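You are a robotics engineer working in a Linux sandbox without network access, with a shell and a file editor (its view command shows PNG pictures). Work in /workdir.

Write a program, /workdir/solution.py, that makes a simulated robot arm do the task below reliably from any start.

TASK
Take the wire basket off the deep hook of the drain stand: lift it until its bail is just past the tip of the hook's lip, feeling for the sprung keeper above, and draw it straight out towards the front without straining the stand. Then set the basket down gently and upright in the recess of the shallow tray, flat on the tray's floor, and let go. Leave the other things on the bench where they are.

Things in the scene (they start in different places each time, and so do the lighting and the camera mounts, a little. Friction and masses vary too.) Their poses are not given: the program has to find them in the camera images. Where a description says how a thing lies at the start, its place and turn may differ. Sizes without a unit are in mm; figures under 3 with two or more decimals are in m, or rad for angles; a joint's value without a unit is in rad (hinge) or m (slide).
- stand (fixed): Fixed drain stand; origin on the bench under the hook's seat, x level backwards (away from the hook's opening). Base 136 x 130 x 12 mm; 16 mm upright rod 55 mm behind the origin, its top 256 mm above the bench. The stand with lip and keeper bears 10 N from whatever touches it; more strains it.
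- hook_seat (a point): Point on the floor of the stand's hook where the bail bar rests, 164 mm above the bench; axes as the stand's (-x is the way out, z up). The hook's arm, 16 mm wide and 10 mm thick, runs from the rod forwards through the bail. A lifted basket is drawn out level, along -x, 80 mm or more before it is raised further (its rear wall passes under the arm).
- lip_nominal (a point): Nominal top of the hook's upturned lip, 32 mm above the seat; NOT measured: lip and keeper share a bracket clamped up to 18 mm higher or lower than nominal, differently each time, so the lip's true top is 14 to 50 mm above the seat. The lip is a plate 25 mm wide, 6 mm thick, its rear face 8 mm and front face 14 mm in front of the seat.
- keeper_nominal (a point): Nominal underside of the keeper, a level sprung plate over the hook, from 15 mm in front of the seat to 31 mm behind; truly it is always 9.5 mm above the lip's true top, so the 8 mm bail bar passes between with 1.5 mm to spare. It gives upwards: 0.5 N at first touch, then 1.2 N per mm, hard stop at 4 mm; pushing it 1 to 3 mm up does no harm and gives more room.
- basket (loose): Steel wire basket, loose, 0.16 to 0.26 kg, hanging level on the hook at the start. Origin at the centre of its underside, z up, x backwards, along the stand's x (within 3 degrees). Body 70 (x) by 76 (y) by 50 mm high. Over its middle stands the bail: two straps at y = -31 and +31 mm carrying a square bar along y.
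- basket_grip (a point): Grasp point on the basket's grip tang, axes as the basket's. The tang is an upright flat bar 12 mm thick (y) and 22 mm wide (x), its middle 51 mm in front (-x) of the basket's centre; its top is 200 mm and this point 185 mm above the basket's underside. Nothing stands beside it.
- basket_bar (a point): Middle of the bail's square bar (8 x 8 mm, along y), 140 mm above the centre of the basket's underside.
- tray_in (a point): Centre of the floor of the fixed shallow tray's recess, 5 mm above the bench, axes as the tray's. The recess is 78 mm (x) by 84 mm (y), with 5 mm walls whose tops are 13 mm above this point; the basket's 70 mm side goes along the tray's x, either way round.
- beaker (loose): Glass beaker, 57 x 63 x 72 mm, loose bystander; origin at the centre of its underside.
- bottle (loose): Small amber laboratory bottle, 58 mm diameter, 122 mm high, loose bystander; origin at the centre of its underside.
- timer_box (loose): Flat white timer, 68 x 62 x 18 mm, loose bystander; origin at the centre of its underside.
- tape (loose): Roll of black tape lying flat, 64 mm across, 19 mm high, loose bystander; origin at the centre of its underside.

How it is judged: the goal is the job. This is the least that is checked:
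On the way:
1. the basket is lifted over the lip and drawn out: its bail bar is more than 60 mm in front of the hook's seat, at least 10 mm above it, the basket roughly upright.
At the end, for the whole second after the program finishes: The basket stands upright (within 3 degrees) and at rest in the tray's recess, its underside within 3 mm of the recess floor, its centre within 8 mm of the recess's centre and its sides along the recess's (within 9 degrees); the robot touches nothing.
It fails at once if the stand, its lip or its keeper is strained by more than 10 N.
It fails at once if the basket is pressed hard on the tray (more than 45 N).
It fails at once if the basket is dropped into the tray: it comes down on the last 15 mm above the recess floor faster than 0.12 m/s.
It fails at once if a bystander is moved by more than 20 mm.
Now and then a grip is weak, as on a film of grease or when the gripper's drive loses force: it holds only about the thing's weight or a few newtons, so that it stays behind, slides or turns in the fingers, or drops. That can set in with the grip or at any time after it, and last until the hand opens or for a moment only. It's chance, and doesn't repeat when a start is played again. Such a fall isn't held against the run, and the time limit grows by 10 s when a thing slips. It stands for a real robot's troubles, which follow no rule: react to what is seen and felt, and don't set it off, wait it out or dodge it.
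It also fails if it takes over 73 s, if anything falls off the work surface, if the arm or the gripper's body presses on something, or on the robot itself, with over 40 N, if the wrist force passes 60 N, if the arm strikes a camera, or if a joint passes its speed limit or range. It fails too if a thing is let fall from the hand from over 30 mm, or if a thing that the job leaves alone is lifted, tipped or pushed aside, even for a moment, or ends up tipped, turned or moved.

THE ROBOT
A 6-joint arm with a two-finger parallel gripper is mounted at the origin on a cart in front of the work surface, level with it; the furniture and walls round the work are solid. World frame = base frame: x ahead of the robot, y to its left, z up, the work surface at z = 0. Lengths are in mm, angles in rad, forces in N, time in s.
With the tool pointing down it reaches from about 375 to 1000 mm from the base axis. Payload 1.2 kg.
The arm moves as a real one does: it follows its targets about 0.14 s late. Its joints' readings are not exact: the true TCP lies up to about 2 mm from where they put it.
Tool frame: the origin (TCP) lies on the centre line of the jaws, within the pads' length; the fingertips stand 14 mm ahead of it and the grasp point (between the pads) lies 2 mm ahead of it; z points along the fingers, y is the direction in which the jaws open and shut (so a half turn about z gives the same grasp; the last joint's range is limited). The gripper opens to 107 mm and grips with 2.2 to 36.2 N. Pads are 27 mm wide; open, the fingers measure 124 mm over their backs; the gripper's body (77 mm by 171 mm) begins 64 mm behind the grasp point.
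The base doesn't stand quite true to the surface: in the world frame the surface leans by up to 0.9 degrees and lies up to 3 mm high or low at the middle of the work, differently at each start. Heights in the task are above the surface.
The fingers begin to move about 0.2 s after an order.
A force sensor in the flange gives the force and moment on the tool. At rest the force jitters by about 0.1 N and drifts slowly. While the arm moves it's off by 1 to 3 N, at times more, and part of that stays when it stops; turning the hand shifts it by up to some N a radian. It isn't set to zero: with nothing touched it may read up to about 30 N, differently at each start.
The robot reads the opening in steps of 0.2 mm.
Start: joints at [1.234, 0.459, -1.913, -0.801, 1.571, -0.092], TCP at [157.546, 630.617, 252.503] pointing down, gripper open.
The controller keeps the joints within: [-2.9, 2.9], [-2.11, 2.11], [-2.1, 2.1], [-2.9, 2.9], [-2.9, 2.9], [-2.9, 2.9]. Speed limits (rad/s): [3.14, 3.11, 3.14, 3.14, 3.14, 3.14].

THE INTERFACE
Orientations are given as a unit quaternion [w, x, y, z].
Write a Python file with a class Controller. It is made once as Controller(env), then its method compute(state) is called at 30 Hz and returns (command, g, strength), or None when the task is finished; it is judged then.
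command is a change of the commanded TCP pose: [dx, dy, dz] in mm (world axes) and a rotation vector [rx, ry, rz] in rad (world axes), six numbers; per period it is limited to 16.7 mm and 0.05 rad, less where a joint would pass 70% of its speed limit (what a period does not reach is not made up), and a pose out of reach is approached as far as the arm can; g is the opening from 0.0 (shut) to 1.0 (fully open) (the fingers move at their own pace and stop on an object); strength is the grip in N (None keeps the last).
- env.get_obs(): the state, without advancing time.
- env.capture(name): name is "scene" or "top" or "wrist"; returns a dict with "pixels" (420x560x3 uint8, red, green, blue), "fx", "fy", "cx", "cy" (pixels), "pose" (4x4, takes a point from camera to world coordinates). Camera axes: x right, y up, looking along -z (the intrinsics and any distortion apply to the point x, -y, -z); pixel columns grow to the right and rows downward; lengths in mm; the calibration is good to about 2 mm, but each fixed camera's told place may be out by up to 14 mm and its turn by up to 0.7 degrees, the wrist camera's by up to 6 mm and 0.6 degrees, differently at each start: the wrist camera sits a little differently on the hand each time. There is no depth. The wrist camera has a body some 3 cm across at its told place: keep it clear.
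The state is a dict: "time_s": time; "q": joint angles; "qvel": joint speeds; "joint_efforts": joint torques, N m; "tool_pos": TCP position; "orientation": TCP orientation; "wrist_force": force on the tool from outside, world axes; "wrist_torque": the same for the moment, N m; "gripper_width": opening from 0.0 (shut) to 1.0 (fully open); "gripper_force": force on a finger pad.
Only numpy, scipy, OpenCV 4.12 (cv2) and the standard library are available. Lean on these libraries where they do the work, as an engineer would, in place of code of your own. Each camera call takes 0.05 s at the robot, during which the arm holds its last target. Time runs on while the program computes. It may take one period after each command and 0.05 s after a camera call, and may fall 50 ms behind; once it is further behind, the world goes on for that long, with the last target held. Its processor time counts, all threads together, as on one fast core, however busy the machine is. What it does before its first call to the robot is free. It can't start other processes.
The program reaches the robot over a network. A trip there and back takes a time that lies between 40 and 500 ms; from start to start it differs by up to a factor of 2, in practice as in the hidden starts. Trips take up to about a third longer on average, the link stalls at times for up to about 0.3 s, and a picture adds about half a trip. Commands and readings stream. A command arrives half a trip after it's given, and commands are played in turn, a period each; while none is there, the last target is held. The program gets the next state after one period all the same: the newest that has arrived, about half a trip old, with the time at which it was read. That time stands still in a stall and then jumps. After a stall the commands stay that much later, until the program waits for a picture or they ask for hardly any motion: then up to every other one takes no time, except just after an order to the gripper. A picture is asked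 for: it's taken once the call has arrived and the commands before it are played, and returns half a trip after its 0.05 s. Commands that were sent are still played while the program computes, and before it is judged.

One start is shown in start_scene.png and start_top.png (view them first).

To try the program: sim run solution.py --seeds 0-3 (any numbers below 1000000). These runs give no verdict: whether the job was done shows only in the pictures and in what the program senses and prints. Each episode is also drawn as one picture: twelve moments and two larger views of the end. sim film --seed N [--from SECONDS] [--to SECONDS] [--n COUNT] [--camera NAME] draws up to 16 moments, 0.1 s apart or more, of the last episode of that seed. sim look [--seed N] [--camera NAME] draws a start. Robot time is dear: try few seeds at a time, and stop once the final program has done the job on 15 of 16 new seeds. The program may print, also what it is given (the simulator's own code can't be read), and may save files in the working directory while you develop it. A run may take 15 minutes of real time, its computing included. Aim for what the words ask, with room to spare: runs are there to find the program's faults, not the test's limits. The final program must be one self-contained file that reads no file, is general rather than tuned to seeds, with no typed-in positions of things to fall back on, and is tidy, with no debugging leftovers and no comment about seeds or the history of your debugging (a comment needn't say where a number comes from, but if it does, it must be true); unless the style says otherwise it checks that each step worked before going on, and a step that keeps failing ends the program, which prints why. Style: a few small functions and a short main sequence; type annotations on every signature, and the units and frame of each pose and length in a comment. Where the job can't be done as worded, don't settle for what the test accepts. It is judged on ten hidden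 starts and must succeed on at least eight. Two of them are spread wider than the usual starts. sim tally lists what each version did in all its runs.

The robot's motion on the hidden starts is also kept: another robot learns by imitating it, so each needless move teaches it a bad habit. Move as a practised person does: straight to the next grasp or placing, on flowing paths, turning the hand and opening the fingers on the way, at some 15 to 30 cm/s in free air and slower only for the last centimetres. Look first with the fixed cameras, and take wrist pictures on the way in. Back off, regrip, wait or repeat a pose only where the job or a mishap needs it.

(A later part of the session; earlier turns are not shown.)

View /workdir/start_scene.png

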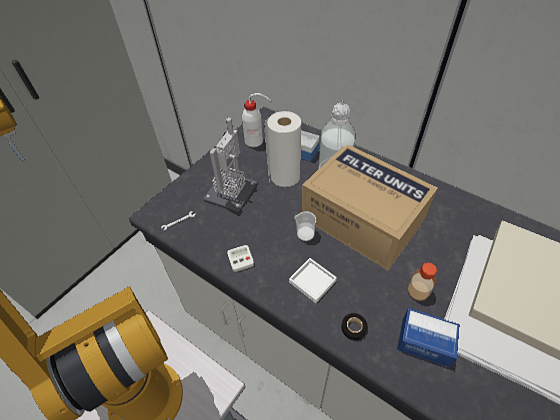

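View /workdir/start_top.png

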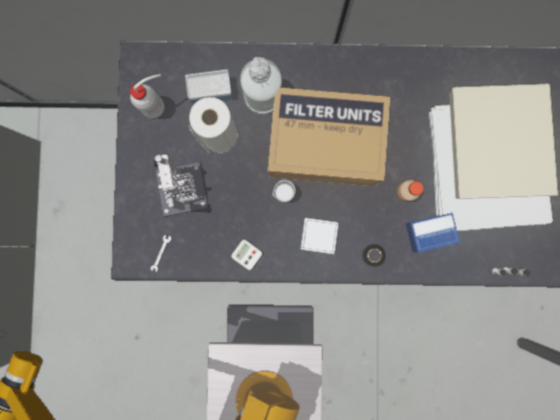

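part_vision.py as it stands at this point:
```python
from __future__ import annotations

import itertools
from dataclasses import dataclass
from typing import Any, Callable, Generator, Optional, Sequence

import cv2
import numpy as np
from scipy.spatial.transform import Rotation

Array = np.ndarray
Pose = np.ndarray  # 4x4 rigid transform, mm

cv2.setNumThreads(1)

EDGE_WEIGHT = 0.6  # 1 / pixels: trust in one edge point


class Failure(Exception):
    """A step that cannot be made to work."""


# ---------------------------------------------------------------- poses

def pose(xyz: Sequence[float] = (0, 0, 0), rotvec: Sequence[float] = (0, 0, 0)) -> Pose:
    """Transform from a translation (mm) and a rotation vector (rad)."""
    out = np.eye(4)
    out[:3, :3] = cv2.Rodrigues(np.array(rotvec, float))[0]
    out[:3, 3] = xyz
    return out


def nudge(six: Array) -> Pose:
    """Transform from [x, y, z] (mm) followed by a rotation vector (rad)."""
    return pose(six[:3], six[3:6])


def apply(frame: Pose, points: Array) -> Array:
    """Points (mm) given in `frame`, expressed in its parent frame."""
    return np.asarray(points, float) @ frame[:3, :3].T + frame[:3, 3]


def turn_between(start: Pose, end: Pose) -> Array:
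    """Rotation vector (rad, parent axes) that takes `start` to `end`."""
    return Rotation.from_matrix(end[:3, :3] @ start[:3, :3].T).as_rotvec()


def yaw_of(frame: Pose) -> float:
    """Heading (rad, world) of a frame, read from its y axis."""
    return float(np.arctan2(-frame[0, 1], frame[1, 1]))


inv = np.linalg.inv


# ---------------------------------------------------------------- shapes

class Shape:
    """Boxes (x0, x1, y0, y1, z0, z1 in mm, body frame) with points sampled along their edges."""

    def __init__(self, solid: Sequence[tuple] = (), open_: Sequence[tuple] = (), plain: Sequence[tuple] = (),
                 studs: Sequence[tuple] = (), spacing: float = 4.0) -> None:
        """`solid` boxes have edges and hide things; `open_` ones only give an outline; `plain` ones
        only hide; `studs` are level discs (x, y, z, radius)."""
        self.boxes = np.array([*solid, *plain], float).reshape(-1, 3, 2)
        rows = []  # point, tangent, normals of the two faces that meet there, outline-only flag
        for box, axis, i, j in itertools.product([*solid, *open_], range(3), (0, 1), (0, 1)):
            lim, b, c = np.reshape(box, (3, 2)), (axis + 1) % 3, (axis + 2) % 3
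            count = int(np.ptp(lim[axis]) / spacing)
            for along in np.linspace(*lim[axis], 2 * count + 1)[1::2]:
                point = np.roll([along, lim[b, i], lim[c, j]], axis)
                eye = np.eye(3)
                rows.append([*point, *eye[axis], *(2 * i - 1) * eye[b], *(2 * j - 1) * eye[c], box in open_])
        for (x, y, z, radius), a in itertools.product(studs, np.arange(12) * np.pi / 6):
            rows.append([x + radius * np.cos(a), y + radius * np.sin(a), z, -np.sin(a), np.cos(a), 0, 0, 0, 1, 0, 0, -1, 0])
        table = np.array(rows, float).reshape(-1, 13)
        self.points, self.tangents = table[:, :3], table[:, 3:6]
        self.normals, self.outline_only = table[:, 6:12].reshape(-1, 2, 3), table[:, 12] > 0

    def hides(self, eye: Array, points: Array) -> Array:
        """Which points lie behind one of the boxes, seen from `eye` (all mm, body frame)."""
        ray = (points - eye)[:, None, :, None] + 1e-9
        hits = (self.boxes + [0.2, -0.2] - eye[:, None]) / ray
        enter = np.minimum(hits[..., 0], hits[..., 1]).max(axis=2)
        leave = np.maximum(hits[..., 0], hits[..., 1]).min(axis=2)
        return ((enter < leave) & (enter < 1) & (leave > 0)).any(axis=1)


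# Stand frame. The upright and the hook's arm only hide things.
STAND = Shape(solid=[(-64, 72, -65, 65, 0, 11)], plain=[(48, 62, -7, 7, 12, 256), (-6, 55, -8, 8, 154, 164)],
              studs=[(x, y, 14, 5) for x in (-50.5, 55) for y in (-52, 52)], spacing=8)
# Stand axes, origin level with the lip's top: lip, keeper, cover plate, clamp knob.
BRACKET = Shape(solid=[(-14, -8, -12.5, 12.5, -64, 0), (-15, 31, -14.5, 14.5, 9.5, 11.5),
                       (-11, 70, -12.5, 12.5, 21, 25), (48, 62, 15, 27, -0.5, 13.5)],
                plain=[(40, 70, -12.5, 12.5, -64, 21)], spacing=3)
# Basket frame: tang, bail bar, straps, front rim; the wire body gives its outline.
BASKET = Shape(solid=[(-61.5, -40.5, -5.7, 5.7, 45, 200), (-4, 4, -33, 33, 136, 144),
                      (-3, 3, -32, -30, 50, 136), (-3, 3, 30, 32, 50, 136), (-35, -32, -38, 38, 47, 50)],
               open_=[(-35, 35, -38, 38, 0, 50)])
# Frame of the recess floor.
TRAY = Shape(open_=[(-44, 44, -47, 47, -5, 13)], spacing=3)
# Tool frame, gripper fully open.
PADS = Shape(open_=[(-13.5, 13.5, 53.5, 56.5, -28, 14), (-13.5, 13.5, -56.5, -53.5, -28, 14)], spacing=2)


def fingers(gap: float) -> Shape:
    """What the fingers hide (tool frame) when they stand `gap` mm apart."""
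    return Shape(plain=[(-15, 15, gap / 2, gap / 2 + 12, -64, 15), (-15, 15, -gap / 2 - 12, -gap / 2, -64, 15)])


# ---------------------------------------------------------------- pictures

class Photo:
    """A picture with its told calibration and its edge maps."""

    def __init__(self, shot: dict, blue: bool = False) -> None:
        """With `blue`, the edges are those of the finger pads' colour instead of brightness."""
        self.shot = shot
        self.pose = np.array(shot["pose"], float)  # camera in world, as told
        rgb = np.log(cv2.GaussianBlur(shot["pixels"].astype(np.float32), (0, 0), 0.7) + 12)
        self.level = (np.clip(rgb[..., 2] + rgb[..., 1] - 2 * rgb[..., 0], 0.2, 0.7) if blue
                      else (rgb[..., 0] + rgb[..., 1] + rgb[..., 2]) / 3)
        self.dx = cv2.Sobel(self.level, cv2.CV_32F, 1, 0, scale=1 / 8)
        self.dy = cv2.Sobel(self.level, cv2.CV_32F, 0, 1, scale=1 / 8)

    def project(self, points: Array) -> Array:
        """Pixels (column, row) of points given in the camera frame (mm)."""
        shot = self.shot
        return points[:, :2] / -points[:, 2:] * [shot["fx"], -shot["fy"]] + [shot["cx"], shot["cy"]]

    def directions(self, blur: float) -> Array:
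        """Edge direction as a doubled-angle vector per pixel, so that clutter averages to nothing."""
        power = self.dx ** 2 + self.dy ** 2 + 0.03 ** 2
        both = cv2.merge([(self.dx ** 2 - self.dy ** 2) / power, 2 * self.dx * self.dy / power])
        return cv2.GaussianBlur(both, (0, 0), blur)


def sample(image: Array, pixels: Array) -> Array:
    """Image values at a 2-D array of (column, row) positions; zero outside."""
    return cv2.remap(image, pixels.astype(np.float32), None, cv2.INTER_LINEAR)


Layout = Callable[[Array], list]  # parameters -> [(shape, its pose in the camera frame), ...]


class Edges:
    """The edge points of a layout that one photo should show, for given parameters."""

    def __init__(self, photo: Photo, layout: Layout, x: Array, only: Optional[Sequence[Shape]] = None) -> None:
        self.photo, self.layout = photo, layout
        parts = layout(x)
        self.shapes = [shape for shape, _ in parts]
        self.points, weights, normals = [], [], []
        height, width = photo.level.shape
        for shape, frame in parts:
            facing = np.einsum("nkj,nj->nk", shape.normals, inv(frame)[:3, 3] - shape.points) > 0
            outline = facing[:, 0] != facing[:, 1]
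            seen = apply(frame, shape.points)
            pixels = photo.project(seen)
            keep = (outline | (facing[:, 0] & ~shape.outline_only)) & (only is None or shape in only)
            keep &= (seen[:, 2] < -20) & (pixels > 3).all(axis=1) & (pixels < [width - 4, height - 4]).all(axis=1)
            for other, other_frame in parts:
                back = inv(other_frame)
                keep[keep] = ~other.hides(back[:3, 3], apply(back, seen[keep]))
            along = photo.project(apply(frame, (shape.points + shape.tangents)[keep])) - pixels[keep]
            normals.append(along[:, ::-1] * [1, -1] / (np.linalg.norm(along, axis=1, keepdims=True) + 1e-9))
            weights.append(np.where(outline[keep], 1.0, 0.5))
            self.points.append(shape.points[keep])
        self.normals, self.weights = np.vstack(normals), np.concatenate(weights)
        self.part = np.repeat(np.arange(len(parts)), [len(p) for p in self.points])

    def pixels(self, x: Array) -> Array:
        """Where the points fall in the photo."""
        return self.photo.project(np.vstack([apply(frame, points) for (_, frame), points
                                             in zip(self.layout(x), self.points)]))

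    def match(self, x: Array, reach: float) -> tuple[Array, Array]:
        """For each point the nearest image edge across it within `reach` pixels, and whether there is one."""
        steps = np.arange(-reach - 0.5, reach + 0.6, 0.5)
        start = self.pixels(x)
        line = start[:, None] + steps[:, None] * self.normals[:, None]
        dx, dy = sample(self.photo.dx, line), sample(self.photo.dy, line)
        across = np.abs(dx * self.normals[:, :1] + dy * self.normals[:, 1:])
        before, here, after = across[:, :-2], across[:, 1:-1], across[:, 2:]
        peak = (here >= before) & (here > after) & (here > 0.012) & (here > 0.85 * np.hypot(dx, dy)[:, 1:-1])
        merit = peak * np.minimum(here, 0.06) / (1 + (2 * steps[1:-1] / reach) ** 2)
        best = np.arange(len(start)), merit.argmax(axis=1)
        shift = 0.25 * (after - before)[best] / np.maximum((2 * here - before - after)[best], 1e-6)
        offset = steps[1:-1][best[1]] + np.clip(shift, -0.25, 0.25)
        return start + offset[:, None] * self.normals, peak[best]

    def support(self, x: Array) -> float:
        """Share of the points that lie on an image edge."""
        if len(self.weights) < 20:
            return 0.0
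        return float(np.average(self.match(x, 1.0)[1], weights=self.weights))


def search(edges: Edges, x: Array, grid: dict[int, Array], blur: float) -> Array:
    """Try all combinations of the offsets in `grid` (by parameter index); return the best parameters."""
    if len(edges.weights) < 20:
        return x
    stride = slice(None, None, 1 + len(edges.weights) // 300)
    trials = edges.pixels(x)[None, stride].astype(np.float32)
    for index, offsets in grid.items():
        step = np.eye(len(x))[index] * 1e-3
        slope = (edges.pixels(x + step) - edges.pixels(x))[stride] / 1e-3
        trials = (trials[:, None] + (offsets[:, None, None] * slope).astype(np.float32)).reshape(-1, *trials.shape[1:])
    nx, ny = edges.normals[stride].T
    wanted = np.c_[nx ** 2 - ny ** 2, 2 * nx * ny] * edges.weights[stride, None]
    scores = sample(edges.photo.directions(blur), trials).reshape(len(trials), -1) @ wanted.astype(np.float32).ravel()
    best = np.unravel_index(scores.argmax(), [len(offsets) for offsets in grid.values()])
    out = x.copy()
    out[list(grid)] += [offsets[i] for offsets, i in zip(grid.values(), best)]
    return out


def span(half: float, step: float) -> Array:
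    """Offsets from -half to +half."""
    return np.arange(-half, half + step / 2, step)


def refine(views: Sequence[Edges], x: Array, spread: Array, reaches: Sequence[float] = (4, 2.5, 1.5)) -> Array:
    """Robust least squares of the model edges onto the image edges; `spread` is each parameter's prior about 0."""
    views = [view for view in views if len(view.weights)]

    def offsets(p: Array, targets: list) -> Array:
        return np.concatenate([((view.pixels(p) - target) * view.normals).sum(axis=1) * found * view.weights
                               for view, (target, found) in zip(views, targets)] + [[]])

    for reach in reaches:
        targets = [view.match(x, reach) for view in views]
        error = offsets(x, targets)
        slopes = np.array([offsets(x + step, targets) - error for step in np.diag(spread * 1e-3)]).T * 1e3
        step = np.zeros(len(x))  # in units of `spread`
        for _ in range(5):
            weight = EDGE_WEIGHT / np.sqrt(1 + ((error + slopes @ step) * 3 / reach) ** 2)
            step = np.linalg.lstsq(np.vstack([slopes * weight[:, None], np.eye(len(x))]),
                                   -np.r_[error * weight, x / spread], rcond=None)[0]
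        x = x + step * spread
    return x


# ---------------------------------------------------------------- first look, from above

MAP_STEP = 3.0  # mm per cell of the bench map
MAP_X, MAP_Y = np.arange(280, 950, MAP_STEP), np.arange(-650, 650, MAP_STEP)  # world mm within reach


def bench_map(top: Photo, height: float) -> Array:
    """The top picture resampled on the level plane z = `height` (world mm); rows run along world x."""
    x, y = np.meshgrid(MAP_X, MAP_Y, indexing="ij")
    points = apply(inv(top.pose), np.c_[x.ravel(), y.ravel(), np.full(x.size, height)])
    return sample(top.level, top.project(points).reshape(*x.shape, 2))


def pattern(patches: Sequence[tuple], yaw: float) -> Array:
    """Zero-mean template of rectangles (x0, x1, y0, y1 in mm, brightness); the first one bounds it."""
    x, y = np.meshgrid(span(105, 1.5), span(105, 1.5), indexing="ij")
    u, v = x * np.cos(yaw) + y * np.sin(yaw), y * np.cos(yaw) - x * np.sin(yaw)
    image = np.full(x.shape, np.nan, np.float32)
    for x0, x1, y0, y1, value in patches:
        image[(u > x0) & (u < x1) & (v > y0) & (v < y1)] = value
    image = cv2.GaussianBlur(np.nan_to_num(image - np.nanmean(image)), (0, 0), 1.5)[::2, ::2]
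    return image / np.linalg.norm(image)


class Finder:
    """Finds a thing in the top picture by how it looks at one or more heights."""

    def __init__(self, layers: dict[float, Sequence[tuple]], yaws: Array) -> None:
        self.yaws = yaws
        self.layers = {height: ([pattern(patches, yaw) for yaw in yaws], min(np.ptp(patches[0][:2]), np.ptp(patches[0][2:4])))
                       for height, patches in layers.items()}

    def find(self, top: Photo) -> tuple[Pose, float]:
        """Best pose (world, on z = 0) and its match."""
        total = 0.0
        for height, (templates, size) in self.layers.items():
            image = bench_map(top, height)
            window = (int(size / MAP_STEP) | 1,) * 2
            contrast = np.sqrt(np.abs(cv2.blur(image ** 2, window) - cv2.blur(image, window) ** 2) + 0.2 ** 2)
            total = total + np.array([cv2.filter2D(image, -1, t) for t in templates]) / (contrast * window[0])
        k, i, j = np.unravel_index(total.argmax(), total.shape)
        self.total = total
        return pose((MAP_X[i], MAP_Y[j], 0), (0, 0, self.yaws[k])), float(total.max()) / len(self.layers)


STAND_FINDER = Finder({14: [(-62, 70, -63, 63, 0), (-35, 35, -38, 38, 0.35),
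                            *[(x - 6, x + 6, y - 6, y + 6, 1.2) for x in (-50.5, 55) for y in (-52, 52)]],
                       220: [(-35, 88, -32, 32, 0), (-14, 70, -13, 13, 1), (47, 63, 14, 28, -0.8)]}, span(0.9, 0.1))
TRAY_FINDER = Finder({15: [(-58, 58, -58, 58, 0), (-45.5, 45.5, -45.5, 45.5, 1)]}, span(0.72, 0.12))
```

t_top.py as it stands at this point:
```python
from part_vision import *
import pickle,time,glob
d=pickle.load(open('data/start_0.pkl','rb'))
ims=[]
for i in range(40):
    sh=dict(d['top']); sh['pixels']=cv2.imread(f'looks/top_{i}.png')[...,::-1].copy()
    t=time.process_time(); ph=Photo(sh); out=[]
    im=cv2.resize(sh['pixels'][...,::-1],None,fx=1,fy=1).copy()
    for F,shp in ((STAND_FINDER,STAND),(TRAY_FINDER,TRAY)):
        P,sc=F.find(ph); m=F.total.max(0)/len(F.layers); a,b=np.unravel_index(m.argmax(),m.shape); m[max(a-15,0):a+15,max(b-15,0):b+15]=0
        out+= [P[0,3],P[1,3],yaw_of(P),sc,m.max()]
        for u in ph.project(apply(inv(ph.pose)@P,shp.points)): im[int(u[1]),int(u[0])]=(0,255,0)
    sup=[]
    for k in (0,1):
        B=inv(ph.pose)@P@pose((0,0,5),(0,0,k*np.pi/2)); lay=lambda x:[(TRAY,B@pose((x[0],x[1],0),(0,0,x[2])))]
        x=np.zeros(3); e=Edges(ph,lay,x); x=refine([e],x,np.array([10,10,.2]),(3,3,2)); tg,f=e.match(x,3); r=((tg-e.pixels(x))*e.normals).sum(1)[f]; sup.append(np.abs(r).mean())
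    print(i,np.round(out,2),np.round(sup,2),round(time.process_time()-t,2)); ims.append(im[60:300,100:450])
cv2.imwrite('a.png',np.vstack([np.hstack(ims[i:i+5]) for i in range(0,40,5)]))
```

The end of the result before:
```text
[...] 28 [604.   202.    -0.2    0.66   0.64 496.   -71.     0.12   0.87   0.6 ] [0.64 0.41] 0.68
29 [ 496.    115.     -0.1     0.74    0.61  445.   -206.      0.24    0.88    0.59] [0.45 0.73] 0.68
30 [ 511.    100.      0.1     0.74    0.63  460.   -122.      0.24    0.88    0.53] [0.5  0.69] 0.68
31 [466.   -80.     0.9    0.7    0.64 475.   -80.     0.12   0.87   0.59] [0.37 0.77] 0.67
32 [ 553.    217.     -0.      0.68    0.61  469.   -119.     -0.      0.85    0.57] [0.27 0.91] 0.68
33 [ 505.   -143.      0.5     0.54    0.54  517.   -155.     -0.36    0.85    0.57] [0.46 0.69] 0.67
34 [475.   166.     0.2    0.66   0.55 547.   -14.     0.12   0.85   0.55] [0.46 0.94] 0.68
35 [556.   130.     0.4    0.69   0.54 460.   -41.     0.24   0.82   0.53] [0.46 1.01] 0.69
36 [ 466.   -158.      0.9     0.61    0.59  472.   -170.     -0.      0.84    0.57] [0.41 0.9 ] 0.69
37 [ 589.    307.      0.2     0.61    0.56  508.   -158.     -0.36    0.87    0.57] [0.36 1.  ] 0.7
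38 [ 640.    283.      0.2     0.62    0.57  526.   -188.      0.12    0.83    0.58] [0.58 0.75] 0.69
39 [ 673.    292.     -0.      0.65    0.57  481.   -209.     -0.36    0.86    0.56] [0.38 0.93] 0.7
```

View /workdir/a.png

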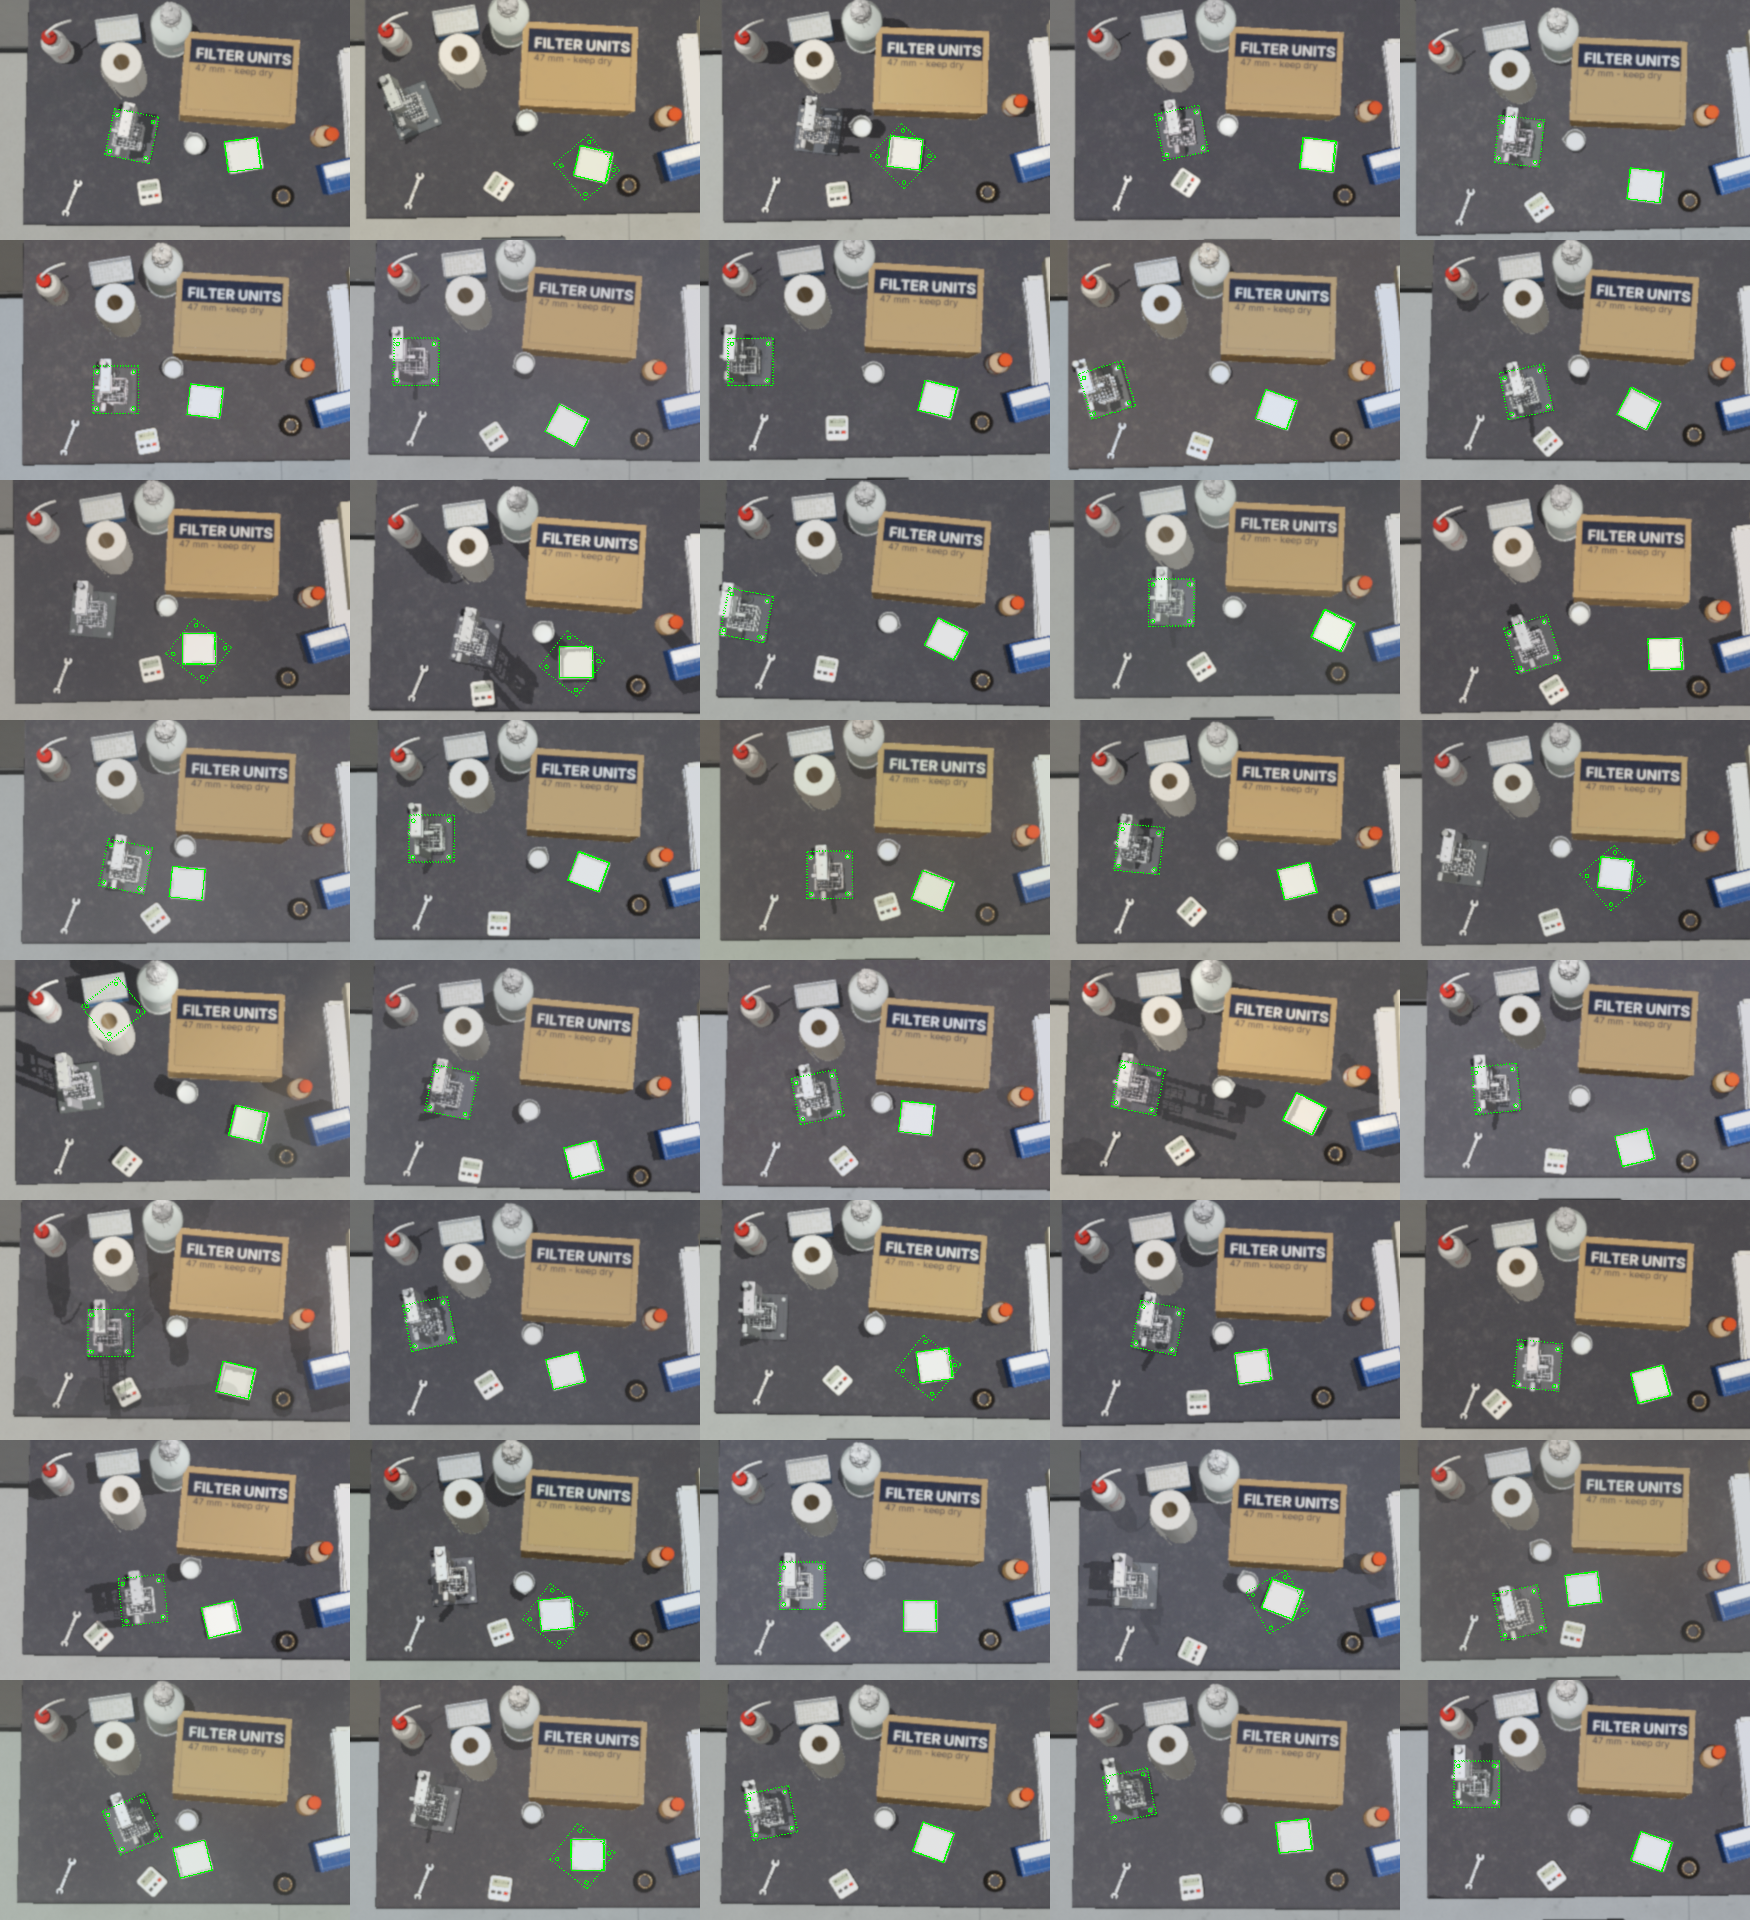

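```bash
cd /workdir; python3 - <<'E'
s=open('/workdir/part_vision.py').read()
i=s.index("        rgb = np.log("); j=s.index("    def project")
s=s[:i]+'''        red, green, sky = cv2.split(cv2.GaussianBlur(shot["pixels"].astype(np.float32), (0, 0), 0.7) + 12)
        self.grey = np.clip(green * sky / red ** 2, 1.25, 1.9) if blue else (red + green + sky) / 3
        local = 8 * cv2.blur(self.grey, (9, 9))
        self.dx = cv2.Sobel(self.grey, cv2.CV_32F, 1, 0) / local
        self.dy = cv2.Sobel(self.grey, cv2.CV_32F, 0, 1) / local

'''+s[j:]
s=s.replace("photo.level","photo.grey")
i=s.index("MAP_STEP = 3.0")
s=s[:i]+'''MAP_STEP = 3.0  # mm per cell of the bench map
MAP_X, MAP_Y = np.arange(250, 950, MAP_STEP), np.arange(-650, 650, MAP_STEP)  # world mm, within reach


def bench_map(top: Photo, height: float, finer_than: float) -> Array:
    """Bright things narrower than `finer_than` mm, drawn on the plane z = `height` (world mm); rows run along x."""
    corners = np.float32([[0, 0], [0, 100], [100, 0], [100, 100]])
    world = np.c_[corners[:, ::-1] * MAP_STEP + [MAP_X[0], MAP_Y[0]], np.full(4, height)]
    warp = cv2.getPerspectiveTransform(np.float32(top.project(apply(inv(top.pose), world))), corners)
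    image = cv2.warpPerspective(np.maximum(top.grey / np.median(top.grey), 0.6), warp, (len(MAP_Y), len(MAP_X)),
                                borderMode=cv2.BORDER_REPLICATE)
    return cv2.morphologyEx(np.log(image), cv2.MORPH_TOPHAT, np.ones((int(finer_than / MAP_STEP) | 1,) * 2))


def pattern(patches: Sequence[tuple], yaw: float) -> Array:
    """Map template of rectangles (x0, x1, y0, y1 in mm, brightness) turned by `yaw` (rad)."""
    x, y = np.meshgrid(span(84, MAP_STEP / 2), span(84, MAP_STEP / 2), indexing="ij")
    u, v = x * np.cos(yaw) + y * np.sin(yaw), y * np.cos(yaw) - x * np.sin(yaw)
    image = np.zeros(x.shape, np.float32)
    for x0, x1, y0, y1, value in patches:
        image[(u > x0) & (u < x1) & (v > y0) & (v < y1)] = value
    return cv2.GaussianBlur(image, (0, 0), 2)[::2, ::2]


class Finder:
    """Finds a thing in the top picture by how it looks at one or more heights."""

    def __init__(self, layers: dict[tuple[float, float], Sequence[tuple]], yaws: Array) -> None:
        """`layers` maps (height, largest feature size), both mm, to the rectangles seen there."""
        self.yaws = yaws
        self.layers = {key: np.array([pattern(patches, yaw) for yaw in yaws]) for key, patches in layers.items()}

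    def find(self, top: Photo) -> tuple[Pose, float]:
        """Best pose (world, on z = 0) and its match: likely places first, then every heading at each."""
        maps = [(bench_map(top, *key), templates) for key, templates in self.layers.items()]
        size = maps[0][1].shape[1]

        def match(pairs: list) -> Array:
            noise = np.float32(0.1) * (np.indices(pairs[0][0].shape).sum(axis=0) % 2).astype(np.float32)
            return np.prod([cv2.matchTemplate(image + noise, template, cv2.TM_CCOEFF_NORMED).clip(0)
                            for image, template in pairs], axis=0) ** (1 / len(pairs))

        rough = match([(image, templates.mean(axis=0)) for image, templates in maps])
        found = []
        for _ in range(3):
            i, j = np.maximum(np.array(np.unravel_index(rough.argmax(), rough.shape)) - 7, 0)
            rough[max(i - 10, 0):i + 25, max(j - 10, 0):j + 25] = 0
            fine = np.array([match([(image[i:i + size + 14, j:j + size + 14], templates[k]) for image, templates in maps])
                             for k in range(len(self.yaws))])
            k, di, dj = np.unravel_index(fine.argmax(), fine.shape)
            found.append((float(fine.max()), MAP_X[i + di + size // 2], MAP_Y[j + dj + size // 2], self.yaws[k]))
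        self.found = found
        score, x, y, yaw = max(found)
        return pose((x, y, 0), (0, 0, yaw)), score


STAND_FINDER = Finder({(30, 20): [(-35, 35, -38, 38, 0.4),
                                  *[(x - 6, x + 6, y - 6, y + 6, 1) for x in (-50.5, 55) for y in (-52, 52)]],
                       (220, 50): [(-62, -40, -6, 6, 0.6), (-14, 70, -13, 13, 1)]}, span(0.9, 0.1))
TRAY_FINDER = Finder({(15, 140): [(-45.5, 45.5, -45.5, 45.5, 1)]}, span(0.72, 0.12))
'''
s=s.replace("{(30, 20)","{(16, 20)")
open('/workdir/part_vision.py','w').write(s)
E
cat > t_top.py <<'E'
from part_vision import *
import pickle,time,glob
np.set_printoptions(suppress=True,linewidth=170)
d=pickle.load(open('data/start_0.pkl','rb'))
ims=[]
for i in range(40):
    sh=dict(d['top']); sh['pixels']=cv2.imread(f'looks/top_{i}.png')[...,::-1].copy()
    t=time.process_time(); ph=Photo(sh); out=[]
    im=cv2.resize(sh['pixels'][...,::-1],None,fx=1,fy=1).copy()
    for F,shp in ((STAND_FINDER,STAND),(TRAY_FINDER,TRAY)):
        P,sc=F.find(ph)
        out+= [P[0,3],P[1,3],yaw_of(P),sc,sorted(F.found)[-2][0],np.argmax([f[0] for f in F.found])]
        for u in ph.project(apply(inv(ph.pose)@P,shp.points)): im[int(u[1]),int(u[0])]=(0,255,0)
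    B=inv(ph.pose)@P@pose((0,0,5)); lay=lambda x:[(TRAY,B@pose((x[0],x[1],0),(0,0,x[2]))@np.diag([1+x[3]/88,1+x[4]/94,1,1]))]
    x=np.zeros(5); e=Edges(ph,lay,x); x=refine([e],x,np.array([10,10,.2,10,10]),(3,3,2))
    print(i,np.round(out,2),np.round(x[3:]+[88,94],1),round(time.process_time()-t,2)); ims.append(im[60:300,100:450])
cv2.imwrite('a.png',np.vstack([np.hstack(ims[i:i+5]) for i in range(0,40,5)]))
E
python3 t_top.py
```

```text
0 [ 415.     82.     -0.6     0.45    0.35    0.    529.   -185.      0.12    0.97    0.75    0.  ] [91.2 96.6] 0.08
1 [ 658.    331.      0.4     0.54    0.48    1.    502.   -185.     -0.24    0.98    0.76    0.  ] [90.8 95.9] 0.07
2 [598.   172.    -0.1    0.48   0.46   2.   535.   -77.    -0.12   0.97   0.71   0.  ] [89.5 96.3] 0.07
3 [ 589.    133.      0.2     0.59    0.48    1.    529.   -257.     -0.12    0.98    0.74    0.  ] [89.7 94.3] 0.07
4 [ 565.    169.     -0.1     0.57    0.47    1.    442.   -191.     -0.12    0.98    0.7     0.  ] [90.5 95.6] 0.08
5 [541.   181.    -0.     0.55   0.46   1.   511.   -77.    -0.12   0.96   0.68   0.  ] [89.4 95.1] 0.08
6 [ 622.    322.     -0.      0.52    0.49    1.    442.   -110.     -0.48    0.97    0.64    0.  ] [89.3 94.9] 0.07
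7 [ 628.    373.     -0.1     0.55    0.37    0.    517.   -170.     -0.24    0.97    0.75    0.  ] [90.8 96.3] 0.07
8 [ 382.     82.     -0.6     0.51    0.46    0.    487.   -137.     -0.36    0.98    0.64    0.  ] [90.1 95.5] 0.08
9 [ 394.     85.     -0.9     0.5     0.47    0.    490.   -173.     -0.48    0.98    0.66    0.  ] [89.4 95.3] 0.08
10 [586.   241.    -0.1    0.54   0.47   2.   490.   -59.    -0.     0.98   0.73   0.  ] [89.5 95.4] 0.08
11 [ 511.    154.     -0.2     0.47    0.39    1.    451.   -137.     -0.      0.92    0.71    0.  ] [91.3 97. ] 0.08
12 [ 424.    148.     -0.9     0.47    0.42    0.    517.   -194.     -0.48    0.98    0.74    0.  ] [88.7 94.4] 0.08
13 [ 619.    160.     -0.      0.58    0.5     1.    541.   -299.     -0.48    0.97    0.75    0.  ] [90.1 95.6] 0.08
14 [ 496.    127.      0.3     0.53    0.49    2.    475.   -248.     -0.      0.97    0.68    0.  ] [91.8 96.1] 0.07
15 [547.   148.    -0.2    0.52   0.48   2.   505.   -29.    -0.     0.93   0.65   0.  ] [91.2 97. ] 0.07
16 [ 631.    277.     -0.      0.58    0.43    1.    538.   -173.     -0.36    0.98    0.64    0.  ] [89. 95.] 0.08
17 [ 526.    139.     -0.      0.51    0.43    2.    484.   -155.     -0.36    0.97    0.73    0.  ] [90.8 96.5] 0.08
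18 [ 604.    259.     -0.2     0.55    0.53    1.    511.   -197.      0.24    0.98    0.74    0.  ] [89.7 94.8] 0.07
19 [ 568.    328.     -0.2     0.57    0.51    1.    532.   -107.     -0.12    0.98    0.67    0.  ] [89.3 95.1] 0.08
20 [ 607.    280.      0.1     0.56    0.5     1.    502.   -203.     -0.24    0.96    0.74    0.  ] [89.5 95.2] 0.08
21 [ 589.    220.     -0.2     0.55    0.46    1.    403.   -155.      0.24    0.97    0.64    0.  ] [89.  94.6] 0.08
22 [ 577.    172.      0.2     0.48    0.46    2.    520.   -113.     -0.12    0.95    0.72    0.  ] [89.1 95. ] 0.08
23 [ 604.    259.     -0.2     0.57    0.52    1.    532.   -218.     -0.48    0.97    0.74    0.  ] [88.9 95.6] 0.07
24 [ 601.    235.      0.1     0.56    0.4     1.    436.   -161.      0.24    0.97    0.64    0.  ] [90.2 95.6] 0.07
25 [ 589.    199.     -0.      0.52    0.46    1.    454.   -164.     -0.24    0.96    0.72    0.  ] [89.7 94.5] 0.07
26 [ 616.    283.      0.2     0.53    0.52    1.    484.   -107.      0.24    0.97    0.74    0.  ] [90.1 95.6] 0.07
27 [ 640.    322.     -0.1     0.51    0.51    1.    499.   -161.      0.12    0.98    0.74    0.  ] [89.2 94.1] 0.08
28 [604.   202.    -0.2    0.57   0.48   2.   496.   -71.     0.12   0.94   0.65   0.  ] [91.  96.9] 0.07
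29 [ 493.    112.     -0.      0.5     0.39    2.    445.   -206.      0.24    0.98    0.71    0.  ] [90.2 95.2] 0.07
30 [ 511.    100.      0.1     0.58    0.41    2.    460.   -122.      0.24    0.97    0.69    0.  ] [90.  95.9] 0.07
31 [565.   211.     0.1    0.56   0.5    1.   472.   -80.    -0.     0.95   0.73   0.  ] [89.5 95. ] 0.08
32 [ 553.    217.     -0.      0.54    0.49    2.    469.   -119.     -0.      0.98    0.71    0.  ] [88.6 94.1] 0.07
33 [ 553.    265.     -0.      0.51    0.46    2.    514.   -158.     -0.36    0.91    0.7     0.  ] [89.9 96.1] 0.07
34 [403.    10.     0.2    0.36   0.35   0.   547.   -14.     0.12   0.98   0.68   0.  ] [89.8 96.1] 0.07
35 [553.   130.     0.4    0.55   0.49   1.   460.   -41.     0.24   0.95   0.65   0.  ] [90.  96.1] 0.07
36 [ 610.    268.     -0.2     0.53    0.46    1.    472.   -170.     -0.      0.97    0.65    0.  ] [89.8 95.1] 0.07
37 [ 589.    307.      0.2     0.54    0.46    2.    508.   -158.     -0.36    0.98    0.64    0.  ] [89.4 95.3] 0.07
38 [ 640.    283.      0.2     0.56    0.46    1.    526.   -188.      0.12    0.97    0.64    0.  ] [91. 96.] 0.07
39 [ 676.    289.     -0.      0.55    0.48    1.    481.   -209.     -0.36    0.98    0.63    0.  ] [89.7 95. ] 0.07
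```

```bash
cd /workdir; cat > t_avg.py <<'E'
from part_vision import *
import pickle
d=pickle.load(open('data/start_0.pkl','rb'))
acc=[];ex=[]
for i in range(40):
    if i in (0,8,9,12,34): continue
    sh=dict(d['top']); sh['pixels']=cv2.imread(f'looks/top_{i}.png')[...,::-1].copy(); ph=Photo(sh)
    P,_=STAND_FINDER.find(ph); row=[]
    for h,f in ((14,20),(14,300),(70,20),(220,50),(220,300)):
        m=bench_map(ph,h,f); u,v=np.meshgrid(span(120,1),span(120,1),indexing='ij'); w=apply(P,np.stack([u,v,0*u],-1))
        row.append(sample(m,np.stack([(w[...,1]-MAP_Y[0])/3,(w[...,0]-MAP_X[0])/3],-1)))
    acc.append(np.hstack(row))
cv2.imwrite('a.png',np.vstack([np.mean(acc,0),np.std(acc,0)*2,acc[0],acc[8]])*170)
E
python3 t_avg.py
```

View /workdir/a.png

```text
[ WARN:0@2.878] global loadsave.cpp:1063 imwrite_ Unsupported depth image for selected encoder is fallbacked to CV_8U.
```

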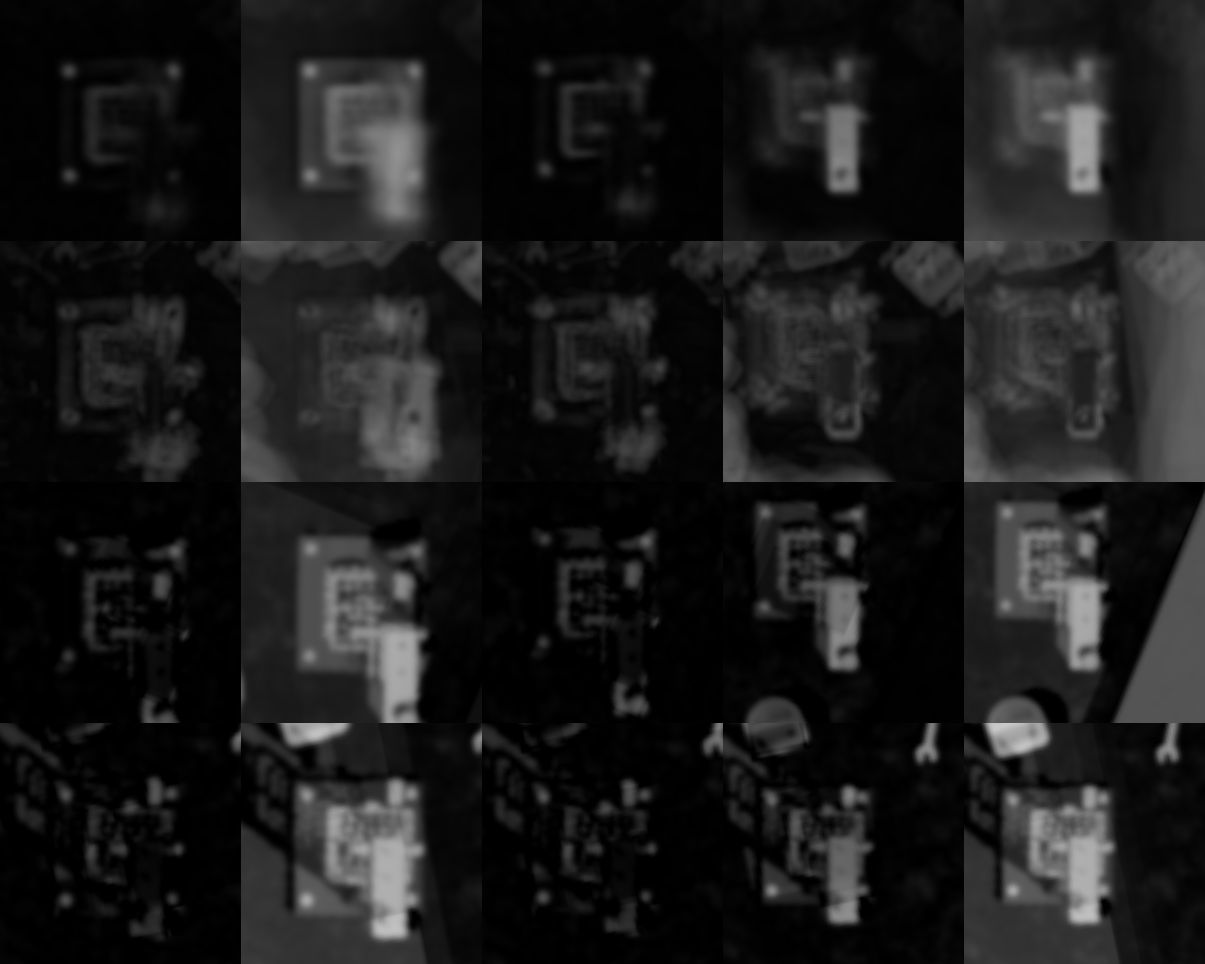

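```bash
cd /workdir; python3 - <<'E'
s=open('/workdir/part_vision.py').read()
i=s.index("MAP_STEP = 3.0")
s=s[:i]+'''# How things look from above: level patches (x0, x1, y0, y1, z in mm, body frame; brightness), lowest first.
STAND_LOOK = [(-64, 72, -65, 65, 12, 0.25), *[(x - 6, x + 6, y - 6, y + 6, 14, 1) for x in (-50.5, 55) for y in (-52, 52)],
              (-35, 35, -38, 38, 35, 0.55), (-35, 35, -38, 38, 78, 0.75), (-29, 29, -32, 32, 78, 0.5),
              (-4, 4, -33, 33, 172, 0.9), (-14, 70, -12, 12, 180, 0.6), (48, 62, 14, 28, 205, -0.3),
              (-15, 70, -13, 13, 220, 1.1), (-62, -40, -6, 6, 228, 0.9)]
TRAY_LOOK = [(-45.5, 45.5, -45.5, 45.5, 15, 1)]


def match_look(top: Photo, look: Sequence[tuple], near: Array, yaws: Array, reach: int) -> tuple[float, ...]:
    """Best (match, x, y, yaw) of a look within `reach` pixels of the bench point `near` (world mm, rad)."""
    to_camera, image = inv(top.pose), np.log(np.maximum(top.grey, 0.7 * np.median(top.grey[::8, ::8])))
    corners = np.array([[(x0, y0, z), (x1, y0, z), (x1, y1, z), (x0, y1, z)] for x0, x1, y0, y1, z, _ in look])
    best = (-1.0, 0.0, 0.0, 0.0)
    for yaw in yaws:
        pixels = top.project(apply(to_camera @ pose((*near, 0), (0, 0, yaw)), corners.reshape(-1, 3)))
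        low, high = pixels.min(axis=0).astype(int) - 4, pixels.max(axis=0).astype(int) + 6
        drawing = np.zeros((high - low)[::-1] * 3, np.float32)
        for quad, patch in zip(((pixels - low) * 3 + 1.5).reshape(-1, 4, 2), look):
            cv2.fillConvexPoly(drawing, quad.astype(np.int32), patch[5])
        template = cv2.GaussianBlur(drawing, (0, 0), 3)[1::3, 1::3]
        window = cv2.getRectSubPix(image, tuple(map(int, high - low + 2 * reach)), tuple((low + high - 1) / 2))
        _, score, _, where = cv2.minMaxLoc(cv2.matchTemplate(window, template, cv2.TM_CCOEFF_NORMED))
        centre = top.project(apply(to_camera, [(*near, 0)]))[0]
        best = max(best, (score, *top.on_plane(centre + where - reach, 0)[:2], yaw))
    return best


def find_look(top: Photo, look: Sequence[tuple], turn: float) -> tuple[Pose, float]:
    """Pose (world, on z = 0) and match of a thing anywhere within reach, headed within `turn` rad of world x."""
    tiles = itertools.product(range(400, 801, 200), range(-500, 501, 200))
    rough = sorted(match_look(top, look, np.array(tile), span(turn, turn / 2)[1:-1], 38) for tile in tiles)
    fine = [match_look(top, look, np.array(hit[1:3]), span(turn, 0.1), 6) for hit in rough[-4:]]
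    top.found = fine
    score, x, y, yaw = max(fine)
    return pose((x, y, 0), (0, 0, yaw)), score
'''
s=s.replace('''    def directions(''','''    def on_plane(self, pixel: Array, height: float) -> Array:
        """World point (mm) that a pixel shows on the plane z = `height`."""
        shot = self.shot
        ray = self.pose[:3, :3] @ [(pixel[0] - shot["cx"]) / shot["fx"], (shot["cy"] - pixel[1]) / shot["fy"], -1]
        return self.pose[:3, 3] + ray * (height - self.pose[2, 3]) / ray[2]

    def directions(''')
open('/workdir/part_vision.py','w').write(s)
s=open('t_top.py').read()
s=s.replace("(STAND_FINDER,STAND),(TRAY_FINDER,TRAY)","(STAND_LOOK,STAND),(TRAY_LOOK,TRAY)").replace("F.find(ph)","find_look(ph,F,.8)").replace("sorted(F.found)[-2][0],np.argmax([f[0] for f in F.found])","max([f[0] for f in ph.found if np.hypot(f[1]-P[0,3],f[2]-P[1,3])>50]+[0]),np.argmax([f[0] for f in ph.found])")
open('t_top.py','w').write(s)
E
python3 t_top.py
```

```text
0 [ 579.88  134.56   -0.2     0.9     0.72    3.    527.65 -185.54    0.2     0.98    0.73    3.  ] [91.  96.6] 0.22
1 [ 655.31  329.59    0.4     0.91    0.77    3.    501.83 -185.25   -0.2     0.98    0.      2.  ] [90.8 95.8] 0.16
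2 [597.38 175.03  -0.2    0.85   0.73   3.   533.76 -76.55  -0.1    0.98   0.73   3.  ] [89.6 96.4] 0.15
3 [ 588.54  131.7     0.2     0.94    0.74    3.    528.14 -255.84   -0.2     0.98    0.75    3.  ] [89.7 94.4] 0.15
4 [ 565.56  169.09   -0.1     0.9     0.77    3.    442.41 -191.76   -0.1     0.98    0.77    3.  ] [90.5 95.6] 0.15
5 [541.79 178.34  -0.     0.92   0.69   1.   511.38 -77.87  -0.1    0.98   0.78   2.  ] [89.5 95.1] 0.15
6 [ 623.29  323.41   -0.      0.91    0.72    3.    442.64 -111.75   -0.5     0.99    0.77    3.  ] [89.4 95. ] 0.16
7 [ 626.37  369.77   -0.1     0.83    0.77    3.    516.21 -171.08   -0.3     0.98    0.74    3.  ] [90.8 96.3] 0.16
8 [ 476.22 -139.18    0.8     0.78    0.77    1.    485.41 -137.86   -0.3     0.99    0.77    3.  ] [90.  95.4] 0.16
9 [ 536.66  148.8     0.2     0.91    0.78    3.    491.02 -172.28   -0.5     0.99    0.76    3.  ] [89.4 95.3] 0.15
10 [588.21 242.1   -0.1    0.95   0.76   3.   491.37 -60.55  -0.     0.98   0.76   2.  ] [89.5 95.3] 0.16
11 [ 517.34  154.85   -0.2     0.91    0.66    2.    451.13 -134.69   -0.      0.96    0.7     3.  ] [91.3 97. ] 0.15
12 [ 507.54 -191.05    0.8     0.77    0.61    2.    519.01 -194.05   -0.4     0.99    0.      2.  ] [88.7 94.4] 0.15
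13 [ 620.51  160.7    -0.      0.9     0.77    3.    542.36 -299.05   -0.4     0.98    0.74    3.  ] [90.1 95.6] 0.15
14 [ 499.24  128.53    0.3     0.91    0.74    2.    474.18 -246.92    0.1     0.97    0.76    3.  ] [91.9 96.2] 0.15
15 [551.06 148.86  -0.2    0.91   0.6    3.   505.2  -27.6   -0.1    0.98   0.76   3.  ] [91.2 97. ] 0.15
16 [ 631.83  277.19   -0.      0.86    0.77    3.    539.92 -172.82   -0.4     0.99    0.77    1.  ] [89.  95.1] 0.15
17 [ 525.1   134.37    0.1     0.91    0.75    3.    484.74 -156.44   -0.4     0.99    0.74    2.  ] [90.8 96.5] 0.15
18 [ 602.75  259.56   -0.1     0.9     0.73    3.    511.55 -195.88    0.2     0.98    0.      1.  ] [89.8 94.8] 0.15
19 [ 568.27  328.52   -0.2     0.93    0.76    3.    533.65 -108.13   -0.2     0.98    0.77    3.  ] [89.3 95.2] 0.15
20 [ 602.81  276.91    0.2     0.87    0.76    3.    501.77 -202.44   -0.3     0.97    0.      0.  ] [89.5 95.3] 0.15
21 [ 591.03  221.91   -0.2     0.88    0.68    3.    402.68 -157.08    0.3     0.99    0.76    3.  ] [89.  94.7] 0.14
22 [ 577.12  172.04    0.1     0.85    0.67    3.    519.28 -110.89   -0.1     0.98    0.78    3.  ] [89.1 95. ] 0.15
23 [ 605.65  259.59   -0.2     0.92    0.77    3.    530.41 -217.12   -0.5     0.98    0.73    2.  ] [88.9 95.6] 0.15
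24 [ 599.77  236.42    0.1     0.86    0.67    3.    436.8  -160.28    0.2     0.98    0.63    3.  ] [90.2 95.6] 0.15
25 [ 590.93  195.93   -0.      0.89    0.77    1.    456.75 -163.34   -0.2     0.97    0.7     3.  ] [89.6 94.5] 0.15
26 [ 617.33  282.83    0.2     0.9     0.71    3.    482.64 -106.34    0.3     0.98    0.77    3.  ] [90.1 95.6] 0.15
27 [ 637.82  323.58   -0.1     0.89    0.74    3.    499.05 -159.44    0.2     0.99    0.76    2.  ] [89.2 94.2] 0.15
28 [606.17 201.07  -0.2    0.89   0.69   2.   496.47 -70.58   0.2    0.98   0.73   3.  ] [91.  96.8] 0.15
29 [ 493.45  111.29   -0.      0.95    0.75    2.    445.22 -206.07    0.3     0.99    0.76    2.  ] [90.2 95.2] 0.15
30 [ 511.42  100.21    0.1     0.92    0.73    1.    459.73 -123.33    0.2     0.98    0.75    3.  ] [90.  95.8] 0.15
31 [570.74 210.22   0.1    0.86   0.69   3.   474.14 -80.5    0.1    0.98   0.74   3.  ] [89.5 95. ] 0.15
32 [ 553.46  218.75   -0.      0.92    0.77    3.    468.3  -120.54   -0.      0.98    0.79    3.  ] [88.6 94.2] 0.15
33 [ 556.51  267.79   -0.      0.91    0.66    3.    516.27 -153.88   -0.4     0.98    0.77    3.  ] [89.9 96. ] 0.15
34 [474.35 166.14   0.2    0.94   0.67   3.   547.62 -15.17   0.1    0.98   0.71   2.  ] [89.8 96.1] 0.15
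35 [553.89 131.59   0.3    0.83   0.69   3.   459.97 -40.34   0.3    0.98   0.76   3.  ] [90.  96.1] 0.15
36 [ 611.48  268.32   -0.2     0.89    0.76    3.    473.87 -169.23   -0.      0.98    0.76    3.  ] [89.9 95.1] 0.15
37 [ 588.45  308.54    0.2     0.84    0.78    2.    508.26 -158.13   -0.3     0.99    0.77    3.  ] [89.4 95.2] 0.15
38 [ 507.57 -182.45    0.8     0.74    0.71    2.    524.77 -188.38    0.1     0.98    0.75    3.  ] [91. 96.] 0.15
39 [ 672.65  292.1    -0.      0.86    0.78    3.    481.72 -207.92   -0.3     0.99    0.      1.  ] [89.8 95.1] 0.15
```

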